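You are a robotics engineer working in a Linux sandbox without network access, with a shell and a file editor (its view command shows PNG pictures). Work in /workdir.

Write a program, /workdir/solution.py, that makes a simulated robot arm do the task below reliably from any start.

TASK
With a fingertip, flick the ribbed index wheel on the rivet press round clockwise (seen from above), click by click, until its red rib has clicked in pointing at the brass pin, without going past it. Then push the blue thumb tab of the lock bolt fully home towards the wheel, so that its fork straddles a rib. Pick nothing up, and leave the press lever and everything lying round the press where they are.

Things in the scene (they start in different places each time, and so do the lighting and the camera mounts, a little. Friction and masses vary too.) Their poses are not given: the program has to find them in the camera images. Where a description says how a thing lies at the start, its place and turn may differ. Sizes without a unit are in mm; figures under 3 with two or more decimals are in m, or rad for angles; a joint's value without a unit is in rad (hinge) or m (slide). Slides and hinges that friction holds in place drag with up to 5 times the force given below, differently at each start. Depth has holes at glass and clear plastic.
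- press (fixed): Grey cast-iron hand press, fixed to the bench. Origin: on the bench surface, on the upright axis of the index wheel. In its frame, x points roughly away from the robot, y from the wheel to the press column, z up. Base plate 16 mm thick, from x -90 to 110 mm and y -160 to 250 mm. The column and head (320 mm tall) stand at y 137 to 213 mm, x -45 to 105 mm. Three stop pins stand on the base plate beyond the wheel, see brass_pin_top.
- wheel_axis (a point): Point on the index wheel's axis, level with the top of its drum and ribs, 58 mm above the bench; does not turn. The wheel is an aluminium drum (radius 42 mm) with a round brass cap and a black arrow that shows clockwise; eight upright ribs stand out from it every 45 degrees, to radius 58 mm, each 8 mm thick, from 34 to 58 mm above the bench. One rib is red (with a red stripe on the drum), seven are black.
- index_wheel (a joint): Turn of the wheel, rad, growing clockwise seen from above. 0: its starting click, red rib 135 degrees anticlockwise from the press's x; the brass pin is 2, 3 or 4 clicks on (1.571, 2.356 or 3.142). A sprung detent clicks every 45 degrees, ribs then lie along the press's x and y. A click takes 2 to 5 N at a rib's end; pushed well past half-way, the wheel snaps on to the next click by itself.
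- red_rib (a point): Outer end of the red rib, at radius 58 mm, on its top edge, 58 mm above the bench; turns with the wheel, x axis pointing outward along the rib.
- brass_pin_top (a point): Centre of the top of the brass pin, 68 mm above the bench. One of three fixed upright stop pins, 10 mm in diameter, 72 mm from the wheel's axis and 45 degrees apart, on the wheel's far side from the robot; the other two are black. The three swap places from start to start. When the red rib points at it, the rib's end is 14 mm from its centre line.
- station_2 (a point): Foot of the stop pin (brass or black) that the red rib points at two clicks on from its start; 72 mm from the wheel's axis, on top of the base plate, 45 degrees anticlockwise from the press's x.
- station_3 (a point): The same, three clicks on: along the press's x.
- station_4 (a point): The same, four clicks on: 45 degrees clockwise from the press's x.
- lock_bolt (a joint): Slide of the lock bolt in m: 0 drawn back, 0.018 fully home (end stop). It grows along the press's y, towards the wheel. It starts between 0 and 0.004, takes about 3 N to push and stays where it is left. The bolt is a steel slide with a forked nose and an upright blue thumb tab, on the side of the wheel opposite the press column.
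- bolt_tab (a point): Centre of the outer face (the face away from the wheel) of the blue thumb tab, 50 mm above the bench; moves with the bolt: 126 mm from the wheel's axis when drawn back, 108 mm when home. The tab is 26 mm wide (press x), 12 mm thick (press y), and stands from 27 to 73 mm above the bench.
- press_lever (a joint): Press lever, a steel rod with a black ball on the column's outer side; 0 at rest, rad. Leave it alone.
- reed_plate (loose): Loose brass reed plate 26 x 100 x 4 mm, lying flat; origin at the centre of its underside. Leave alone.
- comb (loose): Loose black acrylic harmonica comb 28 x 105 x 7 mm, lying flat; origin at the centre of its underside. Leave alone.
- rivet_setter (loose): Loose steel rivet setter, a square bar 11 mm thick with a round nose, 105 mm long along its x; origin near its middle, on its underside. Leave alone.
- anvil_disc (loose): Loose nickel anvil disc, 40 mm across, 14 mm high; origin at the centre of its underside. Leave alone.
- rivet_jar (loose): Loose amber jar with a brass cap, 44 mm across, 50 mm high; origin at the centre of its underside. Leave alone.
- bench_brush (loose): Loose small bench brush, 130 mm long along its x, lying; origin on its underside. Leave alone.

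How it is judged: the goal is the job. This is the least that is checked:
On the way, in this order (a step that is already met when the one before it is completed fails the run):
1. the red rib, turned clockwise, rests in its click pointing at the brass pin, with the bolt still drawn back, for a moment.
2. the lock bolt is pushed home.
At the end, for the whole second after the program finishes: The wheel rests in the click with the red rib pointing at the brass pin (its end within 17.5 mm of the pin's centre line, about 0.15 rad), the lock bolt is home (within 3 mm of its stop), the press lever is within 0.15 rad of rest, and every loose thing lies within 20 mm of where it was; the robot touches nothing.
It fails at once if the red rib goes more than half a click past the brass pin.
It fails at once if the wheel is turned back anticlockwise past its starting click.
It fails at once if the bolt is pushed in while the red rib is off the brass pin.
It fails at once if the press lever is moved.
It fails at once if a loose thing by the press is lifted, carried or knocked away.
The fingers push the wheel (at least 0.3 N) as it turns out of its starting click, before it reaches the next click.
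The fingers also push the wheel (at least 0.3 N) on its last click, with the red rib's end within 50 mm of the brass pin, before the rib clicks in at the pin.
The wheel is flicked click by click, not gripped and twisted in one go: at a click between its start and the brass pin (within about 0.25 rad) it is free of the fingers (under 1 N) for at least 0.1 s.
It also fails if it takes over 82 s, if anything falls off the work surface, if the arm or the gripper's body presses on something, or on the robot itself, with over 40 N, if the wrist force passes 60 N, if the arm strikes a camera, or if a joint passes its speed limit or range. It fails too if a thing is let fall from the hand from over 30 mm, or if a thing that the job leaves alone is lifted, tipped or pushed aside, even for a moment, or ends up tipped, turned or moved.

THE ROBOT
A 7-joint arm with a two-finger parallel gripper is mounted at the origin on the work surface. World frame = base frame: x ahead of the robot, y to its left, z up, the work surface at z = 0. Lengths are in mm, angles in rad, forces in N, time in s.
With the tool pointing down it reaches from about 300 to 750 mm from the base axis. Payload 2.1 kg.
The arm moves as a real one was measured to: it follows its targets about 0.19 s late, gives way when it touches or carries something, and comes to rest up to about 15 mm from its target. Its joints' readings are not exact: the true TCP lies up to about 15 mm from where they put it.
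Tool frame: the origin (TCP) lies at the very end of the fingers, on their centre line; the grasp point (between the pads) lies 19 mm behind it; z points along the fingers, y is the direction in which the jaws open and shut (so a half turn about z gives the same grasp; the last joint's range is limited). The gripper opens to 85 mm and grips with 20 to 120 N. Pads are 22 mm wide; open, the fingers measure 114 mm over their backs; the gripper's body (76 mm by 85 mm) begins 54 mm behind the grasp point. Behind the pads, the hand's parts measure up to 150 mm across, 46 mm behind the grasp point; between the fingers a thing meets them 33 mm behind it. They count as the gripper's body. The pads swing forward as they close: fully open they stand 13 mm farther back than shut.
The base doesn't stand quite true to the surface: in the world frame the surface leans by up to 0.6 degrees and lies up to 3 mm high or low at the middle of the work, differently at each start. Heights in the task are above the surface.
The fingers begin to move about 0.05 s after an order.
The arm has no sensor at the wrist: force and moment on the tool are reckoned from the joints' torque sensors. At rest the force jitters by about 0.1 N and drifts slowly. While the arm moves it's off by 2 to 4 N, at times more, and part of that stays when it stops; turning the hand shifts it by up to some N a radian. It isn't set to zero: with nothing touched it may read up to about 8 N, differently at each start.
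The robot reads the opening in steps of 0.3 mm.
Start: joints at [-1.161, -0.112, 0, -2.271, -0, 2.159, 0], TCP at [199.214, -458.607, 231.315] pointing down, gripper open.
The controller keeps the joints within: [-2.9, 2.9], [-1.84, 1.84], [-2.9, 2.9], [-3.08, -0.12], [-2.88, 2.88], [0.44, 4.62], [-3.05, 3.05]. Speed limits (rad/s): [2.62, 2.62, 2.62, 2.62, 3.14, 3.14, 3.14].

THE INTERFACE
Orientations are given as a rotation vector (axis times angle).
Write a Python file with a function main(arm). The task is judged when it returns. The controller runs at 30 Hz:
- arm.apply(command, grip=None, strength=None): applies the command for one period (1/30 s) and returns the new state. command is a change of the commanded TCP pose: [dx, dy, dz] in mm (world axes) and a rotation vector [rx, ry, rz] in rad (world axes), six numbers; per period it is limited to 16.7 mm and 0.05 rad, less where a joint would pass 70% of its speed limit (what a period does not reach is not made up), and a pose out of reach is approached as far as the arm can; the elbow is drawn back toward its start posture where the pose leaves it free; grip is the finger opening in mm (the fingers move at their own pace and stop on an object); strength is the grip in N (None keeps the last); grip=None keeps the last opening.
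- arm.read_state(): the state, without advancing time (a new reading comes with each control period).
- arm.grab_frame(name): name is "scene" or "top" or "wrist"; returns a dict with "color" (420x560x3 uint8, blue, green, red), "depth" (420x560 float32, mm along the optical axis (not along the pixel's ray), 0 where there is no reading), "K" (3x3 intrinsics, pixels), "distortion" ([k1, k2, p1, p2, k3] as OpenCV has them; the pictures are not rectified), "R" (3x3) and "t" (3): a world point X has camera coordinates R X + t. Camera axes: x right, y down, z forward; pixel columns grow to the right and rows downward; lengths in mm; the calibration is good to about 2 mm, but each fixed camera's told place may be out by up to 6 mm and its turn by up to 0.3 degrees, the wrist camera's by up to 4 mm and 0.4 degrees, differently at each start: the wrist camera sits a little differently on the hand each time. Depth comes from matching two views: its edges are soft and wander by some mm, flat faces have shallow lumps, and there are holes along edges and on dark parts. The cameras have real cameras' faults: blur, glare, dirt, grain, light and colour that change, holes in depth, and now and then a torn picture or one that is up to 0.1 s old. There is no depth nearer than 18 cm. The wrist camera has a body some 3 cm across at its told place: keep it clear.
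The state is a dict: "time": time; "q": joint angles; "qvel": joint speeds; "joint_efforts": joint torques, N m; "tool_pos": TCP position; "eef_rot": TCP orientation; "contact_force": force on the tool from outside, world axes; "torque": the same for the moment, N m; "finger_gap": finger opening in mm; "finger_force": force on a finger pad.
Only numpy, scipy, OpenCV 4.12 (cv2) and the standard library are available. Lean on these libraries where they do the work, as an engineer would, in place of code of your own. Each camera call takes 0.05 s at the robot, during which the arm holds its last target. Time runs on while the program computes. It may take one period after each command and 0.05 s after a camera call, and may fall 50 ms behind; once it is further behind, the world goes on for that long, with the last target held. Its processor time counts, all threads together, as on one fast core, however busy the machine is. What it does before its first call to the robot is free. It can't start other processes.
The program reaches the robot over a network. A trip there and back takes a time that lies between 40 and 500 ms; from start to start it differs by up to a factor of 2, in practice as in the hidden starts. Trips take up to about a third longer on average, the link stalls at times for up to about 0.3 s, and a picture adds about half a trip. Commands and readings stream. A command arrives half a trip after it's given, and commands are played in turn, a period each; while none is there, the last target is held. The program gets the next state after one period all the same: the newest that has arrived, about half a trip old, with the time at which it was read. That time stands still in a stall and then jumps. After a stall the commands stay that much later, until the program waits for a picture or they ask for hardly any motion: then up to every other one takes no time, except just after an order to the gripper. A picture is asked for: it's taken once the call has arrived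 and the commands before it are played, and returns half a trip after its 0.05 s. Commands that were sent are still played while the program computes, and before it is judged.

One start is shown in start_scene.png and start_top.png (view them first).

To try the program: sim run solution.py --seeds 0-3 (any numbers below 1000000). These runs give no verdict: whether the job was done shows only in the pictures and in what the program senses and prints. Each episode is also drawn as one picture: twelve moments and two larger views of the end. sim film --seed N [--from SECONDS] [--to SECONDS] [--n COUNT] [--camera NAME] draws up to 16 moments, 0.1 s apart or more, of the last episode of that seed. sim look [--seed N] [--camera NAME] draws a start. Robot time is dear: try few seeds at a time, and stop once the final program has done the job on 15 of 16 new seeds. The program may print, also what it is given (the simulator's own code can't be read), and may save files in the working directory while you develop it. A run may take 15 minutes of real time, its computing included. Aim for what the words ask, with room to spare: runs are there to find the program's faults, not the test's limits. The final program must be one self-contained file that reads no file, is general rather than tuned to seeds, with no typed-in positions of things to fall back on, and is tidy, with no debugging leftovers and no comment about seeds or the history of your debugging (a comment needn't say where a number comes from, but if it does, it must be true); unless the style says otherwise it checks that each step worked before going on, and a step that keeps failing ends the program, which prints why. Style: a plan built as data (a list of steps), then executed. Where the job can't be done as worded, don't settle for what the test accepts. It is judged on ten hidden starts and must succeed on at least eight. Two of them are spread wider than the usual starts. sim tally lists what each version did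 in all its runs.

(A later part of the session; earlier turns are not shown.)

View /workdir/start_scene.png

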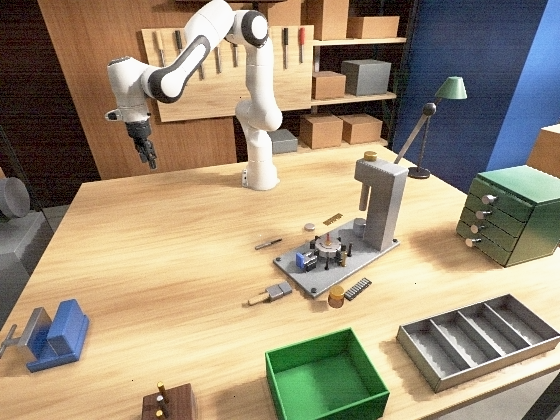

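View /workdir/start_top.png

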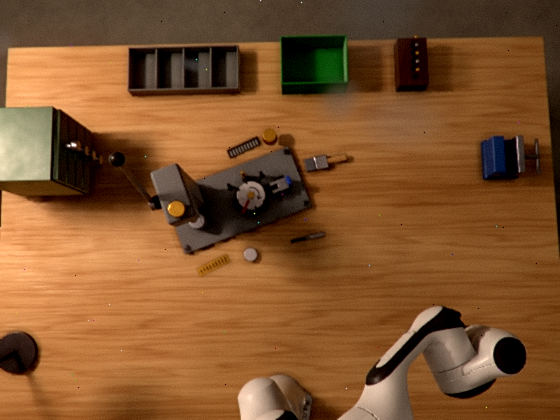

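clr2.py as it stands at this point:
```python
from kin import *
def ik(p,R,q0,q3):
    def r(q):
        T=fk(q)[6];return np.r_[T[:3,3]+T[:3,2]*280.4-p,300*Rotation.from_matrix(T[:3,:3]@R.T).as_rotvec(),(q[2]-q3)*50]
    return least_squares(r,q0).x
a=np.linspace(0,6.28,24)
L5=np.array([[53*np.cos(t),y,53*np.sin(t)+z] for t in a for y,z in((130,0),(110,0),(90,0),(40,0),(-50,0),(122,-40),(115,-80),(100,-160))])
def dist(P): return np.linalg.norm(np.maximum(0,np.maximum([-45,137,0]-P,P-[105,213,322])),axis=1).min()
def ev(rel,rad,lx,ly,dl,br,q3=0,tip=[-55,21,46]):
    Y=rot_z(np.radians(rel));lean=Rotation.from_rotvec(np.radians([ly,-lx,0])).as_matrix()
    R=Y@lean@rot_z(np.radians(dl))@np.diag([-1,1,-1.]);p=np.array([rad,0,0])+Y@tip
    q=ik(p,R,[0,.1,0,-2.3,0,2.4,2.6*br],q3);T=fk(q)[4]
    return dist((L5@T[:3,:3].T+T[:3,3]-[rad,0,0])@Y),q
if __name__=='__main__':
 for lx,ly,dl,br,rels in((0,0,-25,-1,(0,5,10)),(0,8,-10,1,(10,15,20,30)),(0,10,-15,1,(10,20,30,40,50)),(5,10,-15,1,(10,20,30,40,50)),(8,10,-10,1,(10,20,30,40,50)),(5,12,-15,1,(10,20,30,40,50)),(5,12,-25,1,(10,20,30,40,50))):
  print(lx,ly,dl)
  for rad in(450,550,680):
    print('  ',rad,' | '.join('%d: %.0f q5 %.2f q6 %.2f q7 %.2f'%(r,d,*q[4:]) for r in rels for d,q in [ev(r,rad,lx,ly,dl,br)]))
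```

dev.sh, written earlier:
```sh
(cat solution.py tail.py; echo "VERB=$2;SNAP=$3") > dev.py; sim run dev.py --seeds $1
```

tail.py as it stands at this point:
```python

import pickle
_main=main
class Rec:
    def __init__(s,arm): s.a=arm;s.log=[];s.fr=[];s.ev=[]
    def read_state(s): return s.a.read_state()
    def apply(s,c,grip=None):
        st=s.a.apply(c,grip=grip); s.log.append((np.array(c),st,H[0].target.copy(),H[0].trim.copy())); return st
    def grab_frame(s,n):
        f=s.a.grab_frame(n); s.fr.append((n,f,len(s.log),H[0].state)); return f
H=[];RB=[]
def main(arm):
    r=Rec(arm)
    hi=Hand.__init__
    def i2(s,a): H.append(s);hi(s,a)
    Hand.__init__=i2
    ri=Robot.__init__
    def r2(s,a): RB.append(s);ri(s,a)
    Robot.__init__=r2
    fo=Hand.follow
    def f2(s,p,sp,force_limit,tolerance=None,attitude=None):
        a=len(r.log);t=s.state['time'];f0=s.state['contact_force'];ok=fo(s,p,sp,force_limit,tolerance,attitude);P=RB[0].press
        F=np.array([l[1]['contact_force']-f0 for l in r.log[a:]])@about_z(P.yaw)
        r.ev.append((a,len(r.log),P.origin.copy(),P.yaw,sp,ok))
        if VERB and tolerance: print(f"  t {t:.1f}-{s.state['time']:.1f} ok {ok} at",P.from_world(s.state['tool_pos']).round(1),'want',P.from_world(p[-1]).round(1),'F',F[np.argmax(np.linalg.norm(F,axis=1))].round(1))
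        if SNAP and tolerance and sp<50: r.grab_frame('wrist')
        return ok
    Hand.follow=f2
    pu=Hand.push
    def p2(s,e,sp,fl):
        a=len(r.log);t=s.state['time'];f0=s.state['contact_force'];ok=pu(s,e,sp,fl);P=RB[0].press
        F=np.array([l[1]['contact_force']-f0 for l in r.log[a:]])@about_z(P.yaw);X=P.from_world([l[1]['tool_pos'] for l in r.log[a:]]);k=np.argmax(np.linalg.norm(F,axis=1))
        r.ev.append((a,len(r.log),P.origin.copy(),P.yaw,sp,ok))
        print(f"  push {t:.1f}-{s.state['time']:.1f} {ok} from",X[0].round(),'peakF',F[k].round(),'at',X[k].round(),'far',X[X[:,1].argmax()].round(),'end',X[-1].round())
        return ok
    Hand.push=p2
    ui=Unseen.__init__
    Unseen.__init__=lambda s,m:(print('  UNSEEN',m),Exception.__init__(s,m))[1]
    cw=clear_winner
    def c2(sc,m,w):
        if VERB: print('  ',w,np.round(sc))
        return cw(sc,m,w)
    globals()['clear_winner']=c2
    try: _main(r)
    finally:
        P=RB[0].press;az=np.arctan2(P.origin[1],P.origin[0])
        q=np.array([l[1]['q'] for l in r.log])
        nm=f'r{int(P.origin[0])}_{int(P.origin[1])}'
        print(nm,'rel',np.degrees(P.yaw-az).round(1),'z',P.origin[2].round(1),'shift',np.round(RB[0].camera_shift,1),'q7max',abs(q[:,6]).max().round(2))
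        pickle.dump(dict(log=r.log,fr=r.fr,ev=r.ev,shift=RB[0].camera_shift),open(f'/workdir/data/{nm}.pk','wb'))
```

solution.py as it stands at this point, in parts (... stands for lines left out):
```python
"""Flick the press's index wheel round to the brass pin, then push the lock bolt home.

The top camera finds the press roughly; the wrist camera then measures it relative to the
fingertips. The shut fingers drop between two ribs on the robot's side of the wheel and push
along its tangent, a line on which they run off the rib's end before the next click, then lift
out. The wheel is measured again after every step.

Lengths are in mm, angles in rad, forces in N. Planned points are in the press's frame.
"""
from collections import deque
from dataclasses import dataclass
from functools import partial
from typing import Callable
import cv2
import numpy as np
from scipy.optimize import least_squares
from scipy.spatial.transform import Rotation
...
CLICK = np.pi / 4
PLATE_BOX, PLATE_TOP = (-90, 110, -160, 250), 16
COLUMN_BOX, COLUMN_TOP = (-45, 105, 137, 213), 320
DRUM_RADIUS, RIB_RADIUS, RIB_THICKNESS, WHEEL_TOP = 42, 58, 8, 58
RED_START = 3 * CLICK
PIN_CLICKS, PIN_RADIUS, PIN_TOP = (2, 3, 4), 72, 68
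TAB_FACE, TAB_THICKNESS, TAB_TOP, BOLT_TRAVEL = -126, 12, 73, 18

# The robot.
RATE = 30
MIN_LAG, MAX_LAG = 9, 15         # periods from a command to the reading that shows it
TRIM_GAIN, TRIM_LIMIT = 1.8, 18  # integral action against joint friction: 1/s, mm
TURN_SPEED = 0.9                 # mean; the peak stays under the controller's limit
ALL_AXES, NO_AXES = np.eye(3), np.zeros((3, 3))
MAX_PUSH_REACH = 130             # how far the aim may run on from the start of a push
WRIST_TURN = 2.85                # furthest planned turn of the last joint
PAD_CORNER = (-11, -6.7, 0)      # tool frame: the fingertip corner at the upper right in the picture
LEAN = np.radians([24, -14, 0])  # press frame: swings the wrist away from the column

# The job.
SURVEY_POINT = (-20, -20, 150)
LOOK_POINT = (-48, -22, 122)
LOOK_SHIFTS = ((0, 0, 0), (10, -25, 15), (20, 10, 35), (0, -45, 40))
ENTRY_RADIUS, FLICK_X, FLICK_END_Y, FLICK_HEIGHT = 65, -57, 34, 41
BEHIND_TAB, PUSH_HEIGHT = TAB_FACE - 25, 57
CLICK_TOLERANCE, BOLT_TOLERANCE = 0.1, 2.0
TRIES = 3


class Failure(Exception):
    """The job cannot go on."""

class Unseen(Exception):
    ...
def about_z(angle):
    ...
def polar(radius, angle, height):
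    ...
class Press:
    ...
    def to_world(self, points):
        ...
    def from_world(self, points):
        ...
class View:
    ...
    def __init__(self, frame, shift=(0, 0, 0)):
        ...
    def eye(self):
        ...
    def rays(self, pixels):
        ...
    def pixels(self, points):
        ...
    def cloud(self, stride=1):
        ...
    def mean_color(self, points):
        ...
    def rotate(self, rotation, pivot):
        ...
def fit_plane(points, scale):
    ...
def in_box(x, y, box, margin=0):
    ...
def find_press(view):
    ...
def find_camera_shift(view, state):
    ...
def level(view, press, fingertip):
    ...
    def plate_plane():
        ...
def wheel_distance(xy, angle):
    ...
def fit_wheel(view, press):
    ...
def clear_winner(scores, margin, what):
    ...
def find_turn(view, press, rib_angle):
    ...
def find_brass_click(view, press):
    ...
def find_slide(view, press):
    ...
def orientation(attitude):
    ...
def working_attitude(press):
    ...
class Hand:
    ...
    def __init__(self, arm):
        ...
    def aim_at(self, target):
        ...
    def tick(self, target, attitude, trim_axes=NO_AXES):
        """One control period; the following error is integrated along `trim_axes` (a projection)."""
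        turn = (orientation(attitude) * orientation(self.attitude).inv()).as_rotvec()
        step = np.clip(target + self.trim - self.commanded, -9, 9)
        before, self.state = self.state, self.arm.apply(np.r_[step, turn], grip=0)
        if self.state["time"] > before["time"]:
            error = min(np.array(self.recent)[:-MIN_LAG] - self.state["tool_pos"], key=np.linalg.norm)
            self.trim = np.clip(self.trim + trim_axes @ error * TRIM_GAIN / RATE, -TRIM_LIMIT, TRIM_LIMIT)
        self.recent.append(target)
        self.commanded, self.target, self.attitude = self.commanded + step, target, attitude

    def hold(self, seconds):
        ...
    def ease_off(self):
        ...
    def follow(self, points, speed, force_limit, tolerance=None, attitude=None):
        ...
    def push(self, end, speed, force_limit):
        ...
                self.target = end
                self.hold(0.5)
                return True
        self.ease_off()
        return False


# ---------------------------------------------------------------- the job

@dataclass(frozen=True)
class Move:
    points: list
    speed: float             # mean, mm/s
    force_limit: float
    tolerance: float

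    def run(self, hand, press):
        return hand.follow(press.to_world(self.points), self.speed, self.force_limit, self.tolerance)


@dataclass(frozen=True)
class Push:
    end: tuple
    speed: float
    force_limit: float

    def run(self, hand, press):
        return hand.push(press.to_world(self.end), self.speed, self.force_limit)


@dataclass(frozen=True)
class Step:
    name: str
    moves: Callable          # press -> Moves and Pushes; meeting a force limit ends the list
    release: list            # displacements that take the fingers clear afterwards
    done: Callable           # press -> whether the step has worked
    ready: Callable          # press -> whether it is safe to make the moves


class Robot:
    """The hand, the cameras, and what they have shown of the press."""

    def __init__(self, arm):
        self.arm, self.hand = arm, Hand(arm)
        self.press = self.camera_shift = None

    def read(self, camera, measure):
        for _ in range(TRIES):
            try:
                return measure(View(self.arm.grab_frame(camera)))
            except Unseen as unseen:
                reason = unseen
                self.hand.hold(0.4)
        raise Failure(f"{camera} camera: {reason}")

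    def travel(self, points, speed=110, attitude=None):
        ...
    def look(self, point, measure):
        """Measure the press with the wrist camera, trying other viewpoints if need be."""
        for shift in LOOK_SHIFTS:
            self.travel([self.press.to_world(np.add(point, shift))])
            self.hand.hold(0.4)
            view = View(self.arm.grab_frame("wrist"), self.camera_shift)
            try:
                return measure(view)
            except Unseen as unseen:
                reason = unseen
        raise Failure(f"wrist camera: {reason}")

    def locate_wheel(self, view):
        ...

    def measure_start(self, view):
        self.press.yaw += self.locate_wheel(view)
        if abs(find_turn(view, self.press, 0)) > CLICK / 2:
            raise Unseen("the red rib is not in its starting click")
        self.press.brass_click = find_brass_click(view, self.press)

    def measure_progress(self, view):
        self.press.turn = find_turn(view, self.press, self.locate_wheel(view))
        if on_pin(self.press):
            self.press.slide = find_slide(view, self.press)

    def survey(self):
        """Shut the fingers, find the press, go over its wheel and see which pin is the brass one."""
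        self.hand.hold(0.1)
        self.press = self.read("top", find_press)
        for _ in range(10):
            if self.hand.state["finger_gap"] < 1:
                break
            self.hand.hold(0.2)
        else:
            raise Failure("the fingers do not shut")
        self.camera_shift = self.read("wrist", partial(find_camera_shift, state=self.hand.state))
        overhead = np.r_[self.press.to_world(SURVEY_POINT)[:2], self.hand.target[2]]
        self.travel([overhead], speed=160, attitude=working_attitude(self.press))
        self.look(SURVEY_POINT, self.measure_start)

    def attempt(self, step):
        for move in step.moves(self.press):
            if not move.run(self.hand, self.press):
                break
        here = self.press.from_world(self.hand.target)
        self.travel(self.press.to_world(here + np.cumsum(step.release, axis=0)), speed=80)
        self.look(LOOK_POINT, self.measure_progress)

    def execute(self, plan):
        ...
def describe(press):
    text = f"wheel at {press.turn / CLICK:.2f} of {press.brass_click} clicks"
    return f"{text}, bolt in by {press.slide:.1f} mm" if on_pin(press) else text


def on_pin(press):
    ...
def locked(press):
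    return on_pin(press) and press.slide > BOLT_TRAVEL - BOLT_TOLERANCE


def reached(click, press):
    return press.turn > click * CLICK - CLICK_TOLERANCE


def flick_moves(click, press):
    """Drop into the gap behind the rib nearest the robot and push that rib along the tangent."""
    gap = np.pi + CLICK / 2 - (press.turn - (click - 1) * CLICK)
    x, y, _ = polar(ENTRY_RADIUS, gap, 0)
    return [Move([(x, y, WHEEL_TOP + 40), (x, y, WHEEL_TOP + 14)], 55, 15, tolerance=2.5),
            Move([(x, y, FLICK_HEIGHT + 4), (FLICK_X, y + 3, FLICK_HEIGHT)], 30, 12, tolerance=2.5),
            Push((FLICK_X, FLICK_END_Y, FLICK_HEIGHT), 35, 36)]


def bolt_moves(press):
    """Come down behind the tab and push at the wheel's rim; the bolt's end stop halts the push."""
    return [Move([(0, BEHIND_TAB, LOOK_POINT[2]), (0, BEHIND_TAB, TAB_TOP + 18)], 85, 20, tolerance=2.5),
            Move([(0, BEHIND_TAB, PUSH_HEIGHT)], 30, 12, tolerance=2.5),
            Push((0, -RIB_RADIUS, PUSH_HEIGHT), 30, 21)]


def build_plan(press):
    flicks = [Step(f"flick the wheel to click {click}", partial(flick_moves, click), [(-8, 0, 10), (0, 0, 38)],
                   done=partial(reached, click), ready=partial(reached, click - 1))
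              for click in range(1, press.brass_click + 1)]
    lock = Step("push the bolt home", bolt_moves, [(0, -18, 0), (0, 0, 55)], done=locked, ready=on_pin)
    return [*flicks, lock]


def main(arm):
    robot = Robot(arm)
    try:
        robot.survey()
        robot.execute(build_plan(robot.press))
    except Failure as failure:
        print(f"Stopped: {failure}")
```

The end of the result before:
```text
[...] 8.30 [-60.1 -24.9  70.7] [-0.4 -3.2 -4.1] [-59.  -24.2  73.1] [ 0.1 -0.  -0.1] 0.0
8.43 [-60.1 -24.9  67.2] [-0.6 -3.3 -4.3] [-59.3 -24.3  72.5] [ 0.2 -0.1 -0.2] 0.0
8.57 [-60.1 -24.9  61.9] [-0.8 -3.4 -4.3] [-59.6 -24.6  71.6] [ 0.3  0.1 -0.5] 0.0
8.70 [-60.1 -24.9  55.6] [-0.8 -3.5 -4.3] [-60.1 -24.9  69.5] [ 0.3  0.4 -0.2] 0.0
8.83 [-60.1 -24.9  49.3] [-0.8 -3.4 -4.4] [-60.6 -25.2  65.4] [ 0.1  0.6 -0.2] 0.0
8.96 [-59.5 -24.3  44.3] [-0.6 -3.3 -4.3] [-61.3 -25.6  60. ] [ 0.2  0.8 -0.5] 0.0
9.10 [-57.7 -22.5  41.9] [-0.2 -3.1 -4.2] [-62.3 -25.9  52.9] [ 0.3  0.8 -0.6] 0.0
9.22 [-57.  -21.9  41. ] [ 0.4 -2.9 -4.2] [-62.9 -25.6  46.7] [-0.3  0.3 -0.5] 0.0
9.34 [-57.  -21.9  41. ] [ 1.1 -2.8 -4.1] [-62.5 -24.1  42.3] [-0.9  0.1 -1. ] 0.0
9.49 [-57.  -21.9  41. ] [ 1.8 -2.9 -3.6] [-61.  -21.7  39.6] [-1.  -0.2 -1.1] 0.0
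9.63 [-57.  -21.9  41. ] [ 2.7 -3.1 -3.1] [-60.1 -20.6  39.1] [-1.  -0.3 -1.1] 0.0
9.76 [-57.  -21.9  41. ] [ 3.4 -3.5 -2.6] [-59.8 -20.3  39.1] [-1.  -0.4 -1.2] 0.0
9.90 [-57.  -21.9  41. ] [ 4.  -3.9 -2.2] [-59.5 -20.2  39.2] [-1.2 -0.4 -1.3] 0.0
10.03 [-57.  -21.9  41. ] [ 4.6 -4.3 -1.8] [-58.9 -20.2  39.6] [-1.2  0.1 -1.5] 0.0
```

```bash
cd /workdir; cat > pm.py <<'E'
from clr2 import *
for lx,ly,br,rels in((14,24,1,(0,20,45)),(0,0,-1,(-30,))):
  for rad in(450,560,680):
    for r in rels:
        a=ev(r,rad,lx,ly,0,br,tip=[-59,0,41])[1];b=ev(r,rad,lx,ly,0,br,tip=[-59,14,41])[1]
        print(lx,rad,r,(abs(b-a)*30/(.7*np.array([2.62]*4+[3.14]*3))).round(2))
for m in(3,6):
 for throw in(48,56,64):
  for dwell in (2,4):
    out=[]
    for jam in(0,22,26,30,99):
        y,v,c=-24,0,-24;ymax=Fm=vm=0;broke=jam==0;n=int(np.ceil((throw+24)/13))+dwell
        for k in range(40):
            c+=np.clip((throw if k<n else 34)-c,-13,13)
            for j in range(33):
                F=0 if broke else max(0,5*(y+16))
                if F>jam: broke=True
                v+=(0.42*(c-y)-.08*v-F-1.5*np.tanh(v))/m*1;y+=v*1e-3;ymax=max(ymax,y);Fm=max(Fm,F);vm=max(vm,v)
        out.append(f'{jam}: y{ymax:.0f} v{vm:.0f} F{Fm:.0f}')
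    print(m,throw,dwell,' | '.join(out))
E
python3 pm.py
```

```text
14 450 0 [0.76 0.05 0.   0.09 0.52 0.22 0.08]
14 450 20 [0.57 0.27 0.   0.41 0.41 0.22 0.04]
14 450 45 [0.28 0.43 0.   0.67 0.23 0.23 0.02]
14 560 0 [0.57 0.05 0.   0.09 0.33 0.2  0.11]
14 560 20 [0.45 0.25 0.   0.42 0.3  0.23 0.03]
14 560 45 [0.25 0.44 0.   0.75 0.19 0.28 0.04]
14 680 0 [0.44 0.05 0.   0.11 0.18 0.19 0.15]
14 680 20 [0.36 0.27 0.   0.49 0.21 0.26 0.04]
14 680 45 [0.21 0.55 0.   0.99 0.15 0.38 0.06]
0 450 -30 [0.46 0.29 0.   0.42 0.   0.1  0.39]
0 560 -30 [0.37 0.27 0.   0.45 0.   0.14 0.31]
0 680 -30 [0.3  0.31 0.   0.54 0.   0.19 0.25]
3 48 2 0: y31 v233 F0 | 22: y31 v226 F22 | 26: y31 v223 F26 | 30: y0 v160 F30 | 99: y0 v160 F30
3 48 4 0: y32 v233 F0 | 22: y31 v226 F22 | 26: y31 v223 F26 | 30: y0 v160 F30 | 99: y0 v160 F30
3 56 2 0: y33 v253 F0 | 22: y32 v253 F22 | 26: y32 v252 F26 | 30: y0 v160 F30 | 99: y0 v160 F30
3 56 4 0: y38 v253 F0 | 22: y37 v253 F22 | 26: y36 v252 F26 | 30: y0 v160 F30 | 99: y0 v160 F30
3 64 2 0: y37 v270 F0 | 22: y35 v276 F22 | 26: y34 v278 F26 | 30: y31 v188 F30 | 99: y0 v160 F30
3 64 4 0: y44 v270 F0 | 22: y42 v276 F22 | 26: y42 v278 F26 | 30: y31 v278 F30 | 99: y0 v160 F30
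6 48 2 0: y33 v222 F0 | 22: y32 v210 F22 | 26: y32 v205 F26 | 30: y32 v200 F30 | 99: y0 v153 F39
6 48 4 0: y35 v222 F0 | 22: y34 v210 F22 | 26: y34 v205 F26 | 30: y33 v200 F30 | 99: y0 v153 F39
6 56 2 0: y36 v244 F0 | 22: y35 v235 F22 | 26: y35 v232 F26 | 30: y34 v227 F30 | 99: y0 v153 F41
6 56 4 0: y42 v244 F0 | 22: y40 v235 F22 | 26: y40 v232 F26 | 30: y39 v227 F30 | 99: y0 v153 F41
6 64 2 0: y40 v263 F0 | 22: y39 v258 F22 | 26: y38 v256 F26 | 30: y37 v253 F30 | 99: y0 v153 F41
6 64 4 0: y47 v263 F0 | 22: y46 v258 F22 | 26: y45 v256 F26 | 30: y44 v253 F30 | 99: y0 v153 F41
```

```bash
cd /workdir; python3 - <<'E'
s=open('solution.py').read()
def rep(a,b):
    global s
    assert s.count(a)==1,a
    s=s.replace(a,b)
def between(a,b,new):
    global s
    i=s.index(a);j=s.index(b,i);s=s[:i]+new+s[j:]
rep("wheel and push\nalong its tangent","wheel and flick\nalong its tangent")
rep("MAX_PUSH_REACH = 130             # how far the aim may run on from the start of a push","MAX_STEP = 12                    # of the commanded position, per period")
rep("ENTRY_RADIUS, FLICK_X, FLICK_END_Y, FLICK_HEIGHT = 65, -57, 34, 41","ENTRY_RADIUS, FLICK_END = 64, (-60, 35, 41)\nOVERTHROWS = (23, 41, 57)        # how far past its end a flick is aimed, gentlest first")
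rep("CLICK_TOLERANCE, BOLT_TOLERANCE = 0.1, 2.0","CLICK_TOLERANCE, BOLT_TOLERANCE = 0.1, 1.2")
rep("        step = np.clip(target + self.trim - self.commanded, -9, 9)\n","        step = target + self.trim - self.commanded\n        step *= MAX_STEP / max(np.linalg.norm(step), MAX_STEP)\n")
between("    def push(","# ---------------------------------------------------------------- the job",'''    def flick(self, end, overthrows):
        """Dart to a world point through whatever is in the way. Returns False if that holds.

        The arm is soft (about 0.4 N/mm) and the detent can stick. Aiming past the end for only
        a moment gives the force to free it, without the fingers lunging on when it lets go.
        """
        start, length = self.state["tool_pos"], np.linalg.norm(end - self.state["tool_pos"])
        direction = (end - start) / length
        for overthrow in overthrows:
            self.aim_at(end + overthrow * direction)
            self.hold((np.linalg.norm(self.target - self.commanded) / MAX_STEP + 3) / RATE)
            self.aim_at(end)
            self.hold(0.7)
            if (self.state["tool_pos"] - start) @ direction > length / 2:
                return True
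        self.ease_off()
        return False

    def press_on(self, reach, speed, force):
        """Run the aim on by up to the world vector `reach`, until the hand presses with `force`."""
        start, length = self.target, np.linalg.norm(reach)
        direction = reach / length
        across = ALL_AXES - np.outer(direction, direction)
        idle_force, felt = np.array(self.state["contact_force"]), 0
        for distance in np.arange(0, length, speed / RATE):
            self.tick(start + distance * direction, self.attitude, across if felt < 5 else NO_AXES)
            felt = np.linalg.norm(self.state["contact_force"] - idle_force)
            if felt > force:
                break
        self.ease_off()
        return felt > force


''')
between("@dataclass(frozen=True)\nclass Push","class Robot",'''@dataclass(frozen=True)
class Flick:
    end: tuple
    overthrows: tuple

    def run(self, hand, press):
        return hand.flick(press.to_world(self.end), self.overthrows)


@dataclass(frozen=True)
class Push:
    reach: tuple
    speed: float
    force: float

    def run(self, hand, press):
        return hand.press_on(about_z(press.yaw) @ self.reach, self.speed, self.force)


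@dataclass(frozen=True)
class Step:
    name: str
    ready: Callable          # press -> whether it is safe to make the moves
    moves: Callable          # press -> list of moves; one that fails ends the list
    release: list            # displacements that take the fingers clear afterwards
    viewpoint: tuple         # where the result is looked at
    measure: Callable        # (robot, view) -> updates what is known of the press
    done: Callable           # press -> whether the step has worked


''')
rep("return measure(view)\n","return measure(self, view)\n")
rep("self.look(SURVEY_POINT, self.measure_start)","self.look(SURVEY_POINT, Robot.measure_start)")
rep("self.look(LOOK_POINT, self.measure_progress)","self.look(step.viewpoint, step.measure)")
between("    def measure_progress","    def survey",'''    def measure_wheel(self, view):
        self.press.turn = find_turn(view, self.press, self.locate_wheel(view))

    def measure_bolt(self, view):
        self.measure_wheel(view)
        self.press.slide = find_slide(view, self.press)

''')
rep("        self.press.brass_click = find_brass_click(view, self.press)\n","        self.press.brass_click = find_brass_click(view, self.press)\n")
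rep("if on_pin(press) else text","if press.slide else text")
between("def flick_moves","def main",'''def flick_moves(click, press):
    """Drop into the gap behind the rib nearest the robot and flick that rib along the tangent."""
    gap = np.pi + CLICK / 2 - (press.turn - (click - 1) * CLICK)
    x, y, _ = polar(ENTRY_RADIUS, gap, 0)
    return [Move([(x, y, WHEEL_TOP + 40), (x, y, WHEEL_TOP + 14)], 55, 15, tolerance=3),
            Move([(x, y, FLICK_END[2])], 30, 12, tolerance=3),
            Flick(FLICK_END, OVERTHROWS)]


def bolt_moves(press):
    """Come down behind the tab and push until the end stop answers."""
    return [Move([(0, BEHIND_TAB, LOOK_POINT[2]), (0, BEHIND_TAB, TAB_TOP + 18)], 85, 20, tolerance=3),
            Move([(0, BEHIND_TAB, PUSH_HEIGHT)], 30, 12, tolerance=3),
            Push((0, 130, 0), 30, force=22)]


def build_plan(press):
    flicks = [Step(f"flick the wheel to click {click}", ready=partial(reached, click - 1),
                   moves=partial(flick_moves, click), release=[(-8, 0, 10), (0, 0, 38)],
                   viewpoint=LOOK_POINT, measure=Robot.measure_wheel, done=partial(reached, click))
              for click in range(1, press.brass_click + 1)]
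    lock = Step("push the bolt home", ready=on_pin,
                moves=bolt_moves, release=[(0, -18, 0), (0, 0, 55)],
                viewpoint=SURVEY_POINT, measure=Robot.measure_bolt, done=locked)
    return [*flicks, lock]


''')
open('solution.py','w').write(s)
s=open('tail.py').read()
between("    pu=Hand.push","    ui=Unseen","""    def wrap(name,code):
        pu=getattr(Hand,name)
        def p2(s,*A):
            a=len(r.log);t=s.state['time'];f0=s.state['contact_force'];ok=pu(s,*A);P=RB[0].press
            F=np.array([l[1]['contact_force']-f0 for l in r.log[a:]])@about_z(P.yaw);X=P.from_world([l[1]['tool_pos'] for l in r.log[a:]]);ff=np.array([l[1]['finger_force'] for l in r.log[a:]]);k=ff.argmax()
            r.ev.append((a,len(r.log),P.origin.copy(),P.yaw,code,ok))
            print(f"  {name} {t:.1f}-{s.state['time']:.1f} {ok} from",X[0].round(),'peakF',F[k].round(),'at',X[k].round(),'far',X[X[:,1].argmax()].round(),*(['ff',' '.join(f'{y:.0f}:{f:.1f}' for y,f in zip(X[:,1],ff) if f>.1)] if code==35 else []))
            return ok
        setattr(Hand,name,p2)
    wrap('flick',35);wrap('press_on',31)
""")
open('tail.py','w').write(s)
E
sh dev.sh 0-3 0 0
```

```text
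seed 0: ran (38.13 s, 0.59 s of it while the program computed)
  peaks (forces smoothed over 0.04 s; joint_speed as a share of its limit): {'wrist_N': 25.56, 'joint_speed': 0.45}
  printed:
      flick 9.4-10.5 True from [-62. -25.  41.] peakF [-13. -21.  13.] at [-58.  -7.  39.] far [-56.  54.  37.] ff -10:5.2 -7:10.5 -4:3.1 7:1.6 19:0.9 40:0.9
    flick the wheel to click 1: done; wheel at 1.00 of 3 clicks
      flick 15.6-16.6 True from [-60. -25.  42.] peakF [-18. -19.  15.] at [-55.  -8.  40.] far [-56.  53.  36.] ff -8:13.5 -5:0.2 3:2.2 7:1.9 22:0.5 41:1.5
    flick the wheel to click 2: done; wheel at 2.00 of 3 clicks
      flick 21.8-22.8 True from [-60. -25.  42.] peakF [ -1. -10.   2.] at [-52.  46.  37.] far [-54.  48.  36.] ff 41:4.0 46:4.3 47:3.6 47:2.2 48:0.3
    flick the wheel to click 3: done; wheel at 3.00 of 3 clicks
      press_on 29.4-33.8 True from [   1. -152.   59.] peakF [  3. -26.  -5.] at [   6. -115.   53.] far [   6. -115.   53.]
    push the bolt home: done; wheel at 3.00 of 3 clicks, bolt in by 19.2 mm
    r587_-183 rel 4.6 z 8.4 shift [-1.5 -4.  -0. ] q7max 2.5
seed 1: ran (33.38 s, 0.53 s of it while the program computed)
  peaks (forces smoothed over 0.04 s; joint_speed as a share of its limit): {'wrist_N': 26.14, 'joint_speed': 0.3}
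  printed:
      flick 11.5-13.4 True from [-61. -23.  39.] peakF [ -7. -25.   6.] at [-54.  -7.  40.] far [-53.  38.  38.] ff -9:9.9 -8:9.0 -8:8.2 -7:13.0 -7:11.8 -7:11.7 -8:10.9 -9:8.7 -9:8.3 -9:7.7 -9:7.9 -9:8.0 -9:8.0 -9:8.0 -9:7.9 -9:7.9 -9:7.9 -9:7.9 -9:7.9 -9:7.9 -9:7.8 -9:7.8 -9:7.8 -9:7.8 -9:7.8 -9:7.8 -9:7.8 -8:9.1 -8:11.3 -7:12.7 -7:1.4 -2:3.4 7:3.1 33:1.2 37:4.7 38:2.8 37:0.3
    flick the wheel to click 1: done; wheel at 1.00 of 2 clicks
      flick 18.2-19.2 True from [-61. -25.  42.] peakF [ -7. -16.   9.] at [-53.  -7.  39.] far [-52.  40.  37.] ff -7:6.2 -0:4.8 5:0.6 14:0.5 23:0.2 39:3.2 40:4.7 40:3.8 38:0.8
    flick the wheel to click 2: done; wheel at 2.00 of 2 clicks
      press_on 25.0-29.3 True from [  -1. -150.   59.] peakF [  5. -24.  -8.] at [   6. -115.   52.] far [   6. -115.   52.]
    push the bolt home: done; wheel at 2.00 of 2 clicks, bolt in by 19.0 mm
    r621_64 rel 17.9 z 4.1 shift [ 2.9 -3.6 -0. ] q7max 2.36
seed 2: ran (37.26 s, 0.43 s of it while the program computed)
  peaks (forces smoothed over 0.04 s; joint_speed as a share of its limit): {'wrist_N': 26.86, 'joint_speed': 0.34}
  printed:
      flick 9.3-10.3 True from [-60. -25.  43.] peakF [ 1. -7. -1.] at [-60.   4.  43.] far [-63.  58.  44.] ff 4:1.5 17:0.3
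    flick the wheel to click 1: done; wheel at 1.00 of 3 clicks
      flick 15.5-16.5 True from [-58. -24.  43.] peakF [ -1. -13.  -2.] at [-59. -10.  41.] far [-62.  51.  43.] ff -13:0.9 -10:4.4 -3:1.5 8:0.7 18:0.1
    flick the wheel to click 2: done; wheel at 2.00 of 3 clicks
      flick 21.8-22.9 True from [-57. -24.  41.] peakF [  9. -19. -11.] at [-58. -15.  40.] far [-62.  50.  43.] ff -15:9.8 -12:3.1 -6:1.5 -0:1.9 11:0.3
    flick the wheel to click 3: done; wheel at 2.99 of 3 clicks
      press_on 29.5-33.0 True from [   2. -150.   55.] peakF [ -2. -28.  -2.] at [  -2. -124.   54.] far [  -2. -124.   54.]
    push the bolt home: done; wheel at 3.00 of 3 clicks, bolt in by 18.6 mm
    r468_-180 rel -29.1 z 4.9 shift [-0.6 -4.5 -0. ] q7max 2.84
seed 3: ran (44.12 s, 0.55 s of it while the program computed)
  peaks (forces smoothed over 0.04 s; joint_speed as a share of its limit): {'wrist_N': 26.86, 'joint_speed': 0.46}
  printed:
      flick 8.5-10.4 True from [-61. -24.  42.] peakF [ -5. -28.   1.] at [-55.  -6.  39.] far [-53.  43.  36.] ff -8:10.5 -7:10.8 -7:9.5 -7:11.1 -7:12.7 -7:12.0 -7:12.0 -8:10.0 -8:9.5 -8:8.1 -8:7.9 -8:8.2 -8:8.1 -8:8.2 -8:8.2 -8:8.2 -8:8.2 -8:8.2 -8:8.1 -8:8.1 -8:8.1 -8:8.1 -8:8.1 -8:8.1 -8:8.1 -8:8.0 -8:8.0 -8:9.0 -7:12.0 -7:13.5 -6:14.0 -4:3.2 7:1.6 18:0.5 20:0.2 41:0.7 43:0.9 43:0.3
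    flick the wheel to click 1: done; wheel at 1.00 of 4 clicks
      flick 16.0-17.0 True from [-59. -25.  42.] peakF [ -9. -14.   7.] at [-53.  -8.  36.] far [-55.  49.  35.] ff -8:6.5 -2:3.5 7:3.4 14:1.4 24:0.2 34:0.2 41:0.3
    flick the wheel to click 2: done; wheel at 2.00 of 4 clicks
      flick 22.5-23.5 True from [-60. -24.  43.] peakF [ -9. -15.  11.] at [-53.  -9.  38.] far [-55.  50.  36.] ff -9:9.5 -4:5.1 3:3.1 12:0.3 19:0.3 38:0.5
    flick the wheel to click 3: done; wheel at 2.99 of 4 clicks
      flick 28.9-30.0 True from [-59. -25.  43.] peakF [-11. -14.  11.] at [-53.  -9.  38.] far [-55.  51.  36.] ff -9:9.3 -5:4.1 2:2.9 11:0.4 36:0.7
    flick the wheel to click 4: done; wheel at 3.99 of 4 clicks
      press_on 35.9-40.0 True from [   1. -151.   58.] peakF [  4. -23.  -8.] at [   4. -116.   52.] far [   4. -116.   52.]
    push the bolt home: done; wheel at 4.00 of 4 clicks, bolt in by 19.2 mm
    r505_-179 rel 23.1 z 2.5 shift [-0.2 -2.3 -0. ] q7max 2.18
seed 0 drawn, picture: /workdir/pics/film_18_0.png
seed 1 drawn, picture: /workdir/pics/film_18_1.png
seed 2 drawn, picture: /workdir/pics/film_18_2.png
seed 3 drawn, picture: /workdir/pics/film_18_3.png
4 run
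```

```bash
cd /workdir; python3 - <<'E'
s=open('solution.py').read()
def rep(a,b):
    global s
    assert s.count(a)==1,a
    s=s.replace(a,b)
def between(a,b,new):
    global s
    i=s.index(a);j=s.index(b,i);s=s[:i]+new+s[j:]
rep("64, (-60, 35, 41)\nOVERTHROWS = (23, 41, 57)        # how far past its end a flick is aimed, gentlest first","63, (-63, 34, 42)\nJABS = (38, 54)                  # how far past its end a stuck flick is aimed, gentlest first")
between("    def flick(","# ---------------------------------------------------------------- the job",'''    def stroke(self, end, speed, force_limit):
        """Run the aim along a line to a world point. Returns False if the force limit ends it.

        The arm is soft, about 0.4 N/mm: the fingers fall behind the aim as they push.
        """
        self.aim_at(self.target)
        line = end - self.target
        across = ALL_AXES - np.outer(line, line) / (line @ line)
        idle_force, force = np.array(self.state["contact_force"]), 0
        for target in np.linspace(self.target, end, int(RATE * np.linalg.norm(line) / speed)):
            self.tick(target, self.attitude, across if force < 8 else NO_AXES)
            force = np.linalg.norm(self.state["contact_force"] - idle_force)
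            if force > force_limit:
                return False
        self.hold(0.5)
        return True

    def jab(self, reach):
        """Aim further by a world vector for only a moment: more force, but no lunge when it gives."""
        end = self.target
        self.target = end + reach
        self.hold((np.linalg.norm(reach) / MAX_STEP + 3) / RATE)
        self.target = end
        self.hold(0.7)


''')
between("@dataclass(frozen=True)\nclass Flick","@dataclass(frozen=True)\nclass Step",'''@dataclass(frozen=True)
class Flick:
    """A stroke that carries a rib along, with jabs to free the detent if it sticks."""
    end: tuple
    speed: float
    force_limit: float
    jabs: tuple

    def run(self, hand, press):
        start, end = hand.target, press.to_world(self.end)
        direction = (end - start) / np.linalg.norm(end - start)

        def through():
            return (hand.state["tool_pos"] - (start + end) / 2) @ direction > 0

        if hand.stroke(end, self.speed, self.force_limit):
            for reach in self.jabs:
                if not through():
                    hand.jab(reach * direction)
        if through():
            return True
        hand.ease_off()
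        return False


@dataclass(frozen=True)
class Push:
    """A stroke that is meant to end against a stop, at the given force."""
    towards: tuple
    speed: float
    force: float

    def run(self, hand, press):
        stopped = not hand.stroke(press.to_world(self.towards), self.speed, self.force)
        hand.ease_off()
        return stopped


''')
rep("Flick(FLICK_END, OVERTHROWS)","Flick(FLICK_END, 40, 36, JABS)")
rep("Push((0, 130, 0), 30, force=22)","Push((0, 0, PUSH_HEIGHT), 30, force=22)")
open('solution.py','w').write(s)
s=open('tail.py').read()
between("    def wrap(","    ui=Unseen","""    def wrap(cls,code):
        pu=cls.run
        def p2(m,s,P):
            a=len(r.log);t=s.state['time'];f0=s.state['contact_force'];ok=pu(m,s,P)
            F=np.array([l[1]['contact_force']-f0 for l in r.log[a:]])@about_z(P.yaw);X=P.from_world([l[1]['tool_pos'] for l in r.log[a:]]);ff=np.array([l[1]['finger_force'] for l in r.log[a:]]);k=ff.argmax()
            r.ev.append((a,len(r.log),P.origin.copy(),P.yaw,code,ok))
            sw=(X[:,1]>-5)&(X[:,1]<14);late=X[:,1]>33
            print(f"  {cls.__name__} {t:.1f}+{s.state['time']-t:.1f} {ok} from",X[0].round(),'peakF',F[k].round(),'at',X[k].round(),'far',X[X[:,1].argmax()].round(),*(['mid',X[abs(X[:,1]-12).argmin()].round(),'contacts',(ff[sw]>.3).sum(),'/',sw.sum(),'late',np.r_[0,ff[late]].max().round(1)] if code==35 else []))
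            return ok
        cls.run=p2
    wrap(Flick,35);wrap(Push,31)
""")
rep("        P=RB[0].press;az","        print('pre-contact ff',round(max([l[1]['finger_force'] for a,b,o,y,sp,ok in r.ev if sp not in(35,31) for l in r.log[a:b]]),1))\n        P=RB[0].press;az")
open('tail.py','w').write(s)
E
sh dev.sh 10-15 0 0
```

```text
seed 10: ran (41.63 s, 0.57 s of it while the program computed)
  peaks (forces smoothed over 0.04 s; joint_speed as a share of its limit): {'wrist_N': 27.61, 'joint_speed': 0.33}
  printed:
      Flick 10.8+2.8 True from [-61. -24.  41.] peakF [ -2. -29.   0.] at [-57.  -6.  42.] far [-59.  48.  40.] mid [-57.   9.  42.] contacts 2 / 2 late 0.0
    flick the wheel to click 1: done; wheel at 0.99 of 3 clicks
      Flick 18.5+1.9 True from [-59. -25.  44.] peakF [-2. -4.  1.] at [-56. -11.  40.] far [-65.  34.  42.] mid [-59.  12.  40.] contacts 7 / 9 late 0.0
    flick the wheel to click 2: done; wheel at 1.99 of 3 clicks
      Flick 24.8+2.8 True from [-59. -24.  43.] peakF [ -1. -22.  -1.] at [-56.  -7.  40.] far [-60.  59.  39.] mid [-56.  18.  41.] contacts 2 / 2 late 0.0
    flick the wheel to click 3: done; wheel at 3.00 of 3 clicks
      Push 33.5+4.0 True from [  -1. -150.   58.] peakF [  4. -24.  -3.] at [   5. -116.   55.] far [   5. -116.   55.]
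    push the bolt home: done; wheel at 3.00 of 3 clicks, bolt in by 19.3 mm
    pre-contact ff 0.7
    r644_18 rel 10.1 z 5.1 shift [ 2.9 -3.2 -0. ] q7max 2.47
seed 11: ran (48.2 s, 0.55 s of it while the program computed)
  peaks (forces smoothed over 0.04 s; joint_speed as a share of its limit): {'wrist_N': 23.09, 'joint_speed': 0.31}
  printed:
      Flick 10.0+1.9 True from [-59. -24.  44.] peakF [ -0. -19.   2.] at [-59. -14.  43.] far [-62.  35.  42.] mid [-59.  13.  43.] contacts 4 / 4 late 0.0
    flick the wheel to click 1: done; wheel at 1.00 of 4 clicks
      Flick 17.5+2.8 True from [-56. -24.  43.] peakF [  3. -23.  -3.] at [-57. -14.  40.] far [-64.  64.  41.] mid [-57.   9.  40.] contacts 2 / 2 late 0.0
    flick the wheel to click 2: done; wheel at 2.00 of 4 clicks
      Flick 25.5+1.9 True from [-56. -24.  43.] peakF [-0. -5. -0.] at [-57. -18.  40.] far [-64.  31.  42.] mid [-59.  12.  41.] contacts 3 / 9 late 0.0
    flick the wheel to click 3: done; wheel at 3.00 of 4 clicks
      Flick 32.6+1.9 True from [-57. -24.  43.] peakF [-0. -4. -2.] at [-58. -18.  40.] far [-62.  32.  42.] mid [-59.  13.  40.] contacts 4 / 9 late 0.0
    flick the wheel to click 4: done; wheel at 4.00 of 4 clicks
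      Push 40.5+3.4 True from [   2. -151.   58.] peakF [  1. -26.  -3.] at [   1. -124.   55.] far [   1. -124.   55.]
    push the bolt home: done; wheel at 4.01 of 4 clicks, bolt in by 18.8 mm
    pre-contact ff 0.4
    r567_0 rel -2.0 z 2.7 shift [-1.1 -4.  -0. ] q7max 2.85
seed 12: ran (34.57 s, 0.46 s of it while the program computed)
  peaks (forces smoothed over 0.04 s; joint_speed as a share of its limit): {'wrist_N': 23.76, 'joint_speed': 0.26}
  printed:
      Flick 11.6+1.9 True from [-58. -24.  44.] peakF [ 1. -6. -2.] at [-58. -18.  41.] far [-64.  30.  42.] mid [-61.  12.  42.] contacts 4 / 10 late 0.0
    flick the wheel to click 1: done; wheel at 1.00 of 2 clicks
      Flick 18.8+1.9 True from [-57. -23.  43.] peakF [ 1. -3. -1.] at [-57. -18.  40.] far [-63.  31.  42.] mid [-60.  12.  41.] contacts 4 / 10 late 0.0
    flick the wheel to click 2: done; wheel at 2.00 of 2 clicks
      Push 26.7+3.6 True from [   2. -151.   58.] peakF [  1. -24.  -3.] at [   1. -124.   55.] far [   1. -123.   55.]
    push the bolt home: done; wheel at 2.01 of 2 clicks, bolt in by 18.5 mm
    pre-contact ff 0.0
    r593_199 rel -6.6 z 8.3 shift [-0.2 -1.8 -0. ] q7max 2.85
seed 13: ran (36.05 s, 0.48 s of it while the program computed)
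  peaks (forces smoothed over 0.04 s; joint_speed as a share of its limit): {'wrist_N': 22.58, 'joint_speed': 0.26}
  printed:
      Flick 11.1+2.8 True from [-59. -24.  43.] peakF [ -2. -23.  -1.] at [-59. -13.  40.] far [-60.  45.  41.] mid [-58.   9.  41.] contacts 2 / 2 late 0.0
    flick the wheel to click 1: done; wheel at 0.99 of 2 clicks
      Flick 19.4+1.9 True from [-57. -24.  44.] peakF [ 0. -5. -0.] at [-57. -17.  41.] far [-63.  31.  41.] mid [-59.  12.  40.] contacts 4 / 9 late 0.0
    flick the wheel to click 2: done; wheel at 1.99 of 2 clicks
      Push 28.3+3.6 True from [  -1. -150.   59.] peakF [ -2. -25.  -2.] at [   1. -122.   57.] far [   1. -122.   57.]
    push the bolt home: done; wheel at 2.00 of 2 clicks, bolt in by 19.0 mm
    pre-contact ff 0.0
    r587_225 rel -0.2 z 8.9 shift [-2.4 -2.7 -0. ] q7max 2.85
seed 14: ran (39.78 s, 0.5 s of it while the program computed)
  peaks (forces smoothed over 0.04 s; joint_speed as a share of its limit): {'wrist_N': 20.74, 'joint_speed': 0.32}
  printed:
      Flick 10.1+1.9 True from [-60. -24.  43.] peakF [ 0. -5. -2.] at [-58. -12.  38.] far [-63.  32.  45.] mid [-59.  13.  41.] contacts 7 / 10 late 0.0
    flick the wheel to click 1: done; wheel at 1.00 of 3 clicks
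      Flick 17.3+1.9 True from [-60. -25.  43.] peakF [-1. -4.  1.] at [-54. -12.  39.] far [-68.  30.  42.] mid [-62.  11.  40.] contacts 7 / 10 late 0.0
    flick the wheel to click 2: done; wheel at 2.00 of 3 clicks
      Flick 24.1+1.9 True from [-59. -24.  44.] peakF [ 1. -4. -2.] at [-55. -12.  39.] far [-68.  32.  43.] mid [-63.  12.  41.] contacts 8 / 11 late 0.0
    flick the wheel to click 3: done; wheel at 3.00 of 3 clicks
      Push 32.1+3.7 True from [   0. -151.   60.] peakF [  5. -24.  -5.] at [   2. -116.   56.] far [   2. -116.   56.]
    push the bolt home: done; wheel at 3.00 of 3 clicks, bolt in by 18.7 mm
    pre-contact ff 0.4
    r621_69 rel 35.4 z 3.6 shift [-1.1 -3.6 -0. ] q7max 2.14
seed 15: ran (44.46 s, 0.51 s of it while the program computed)
  peaks (forces smoothed over 0.04 s; joint_speed as a share of its limit): {'wrist_N': 26.12, 'joint_speed': 0.26}
  printed:
      Flick 10.8+2.8 True from [-58. -24.  44.] peakF [  3. -27.  -6.] at [-60. -11.  38.] far [-63.  57.  47.] mid [-59.  10.  41.] contacts 2 / 2 late 0.0
    flick the wheel to click 1: done; wheel at 1.00 of 3 clicks
      Flick 19.1+2.9 True from [-56. -23.  43.] peakF [  5. -23.  -5.] at [-59. -12.  41.] far [-67.  58.  46.] mid [-59.   3.  42.] contacts 2 / 2 late 0.0
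    flick the wheel to click 2: done; wheel at 2.00 of 3 clicks
      Flick 27.3+1.9 True from [-56. -24.  43.] peakF [ 2. -4. -1.] at [-58. -17.  40.] far [-65.  30.  45.] mid [-64.  13.  42.] contacts 6 / 10 late 0.0
    flick the wheel to click 3: done; wheel at 3.01 of 3 clicks
      Push 36.5+3.7 True from [   1. -150.   53.] peakF [  2. -27.  -3.] at [   2. -122.   56.] far [   2. -122.   56.]
    push the bolt home: done; wheel at 3.00 of 3 clicks, bolt in by 18.2 mm
    pre-contact ff 5.3
    r545_214 rel -14.6 z 7.4 shift [ 3.8 -2.3 -0. ] q7max 2.85
seed 10 drawn, picture: /workdir/pics/film_24_10.png
seed 11 drawn, picture: /workdir/pics/film_24_11.png
seed 12 drawn, picture: /workdir/pics/film_24_12.png
seed 13 drawn, picture: /workdir/pics/film_24_13.png
seed 14 drawn, picture: /workdir/pics/film_24_14.png
seed 15 drawn, picture: /workdir/pics/film_24_15.png
6 run
```

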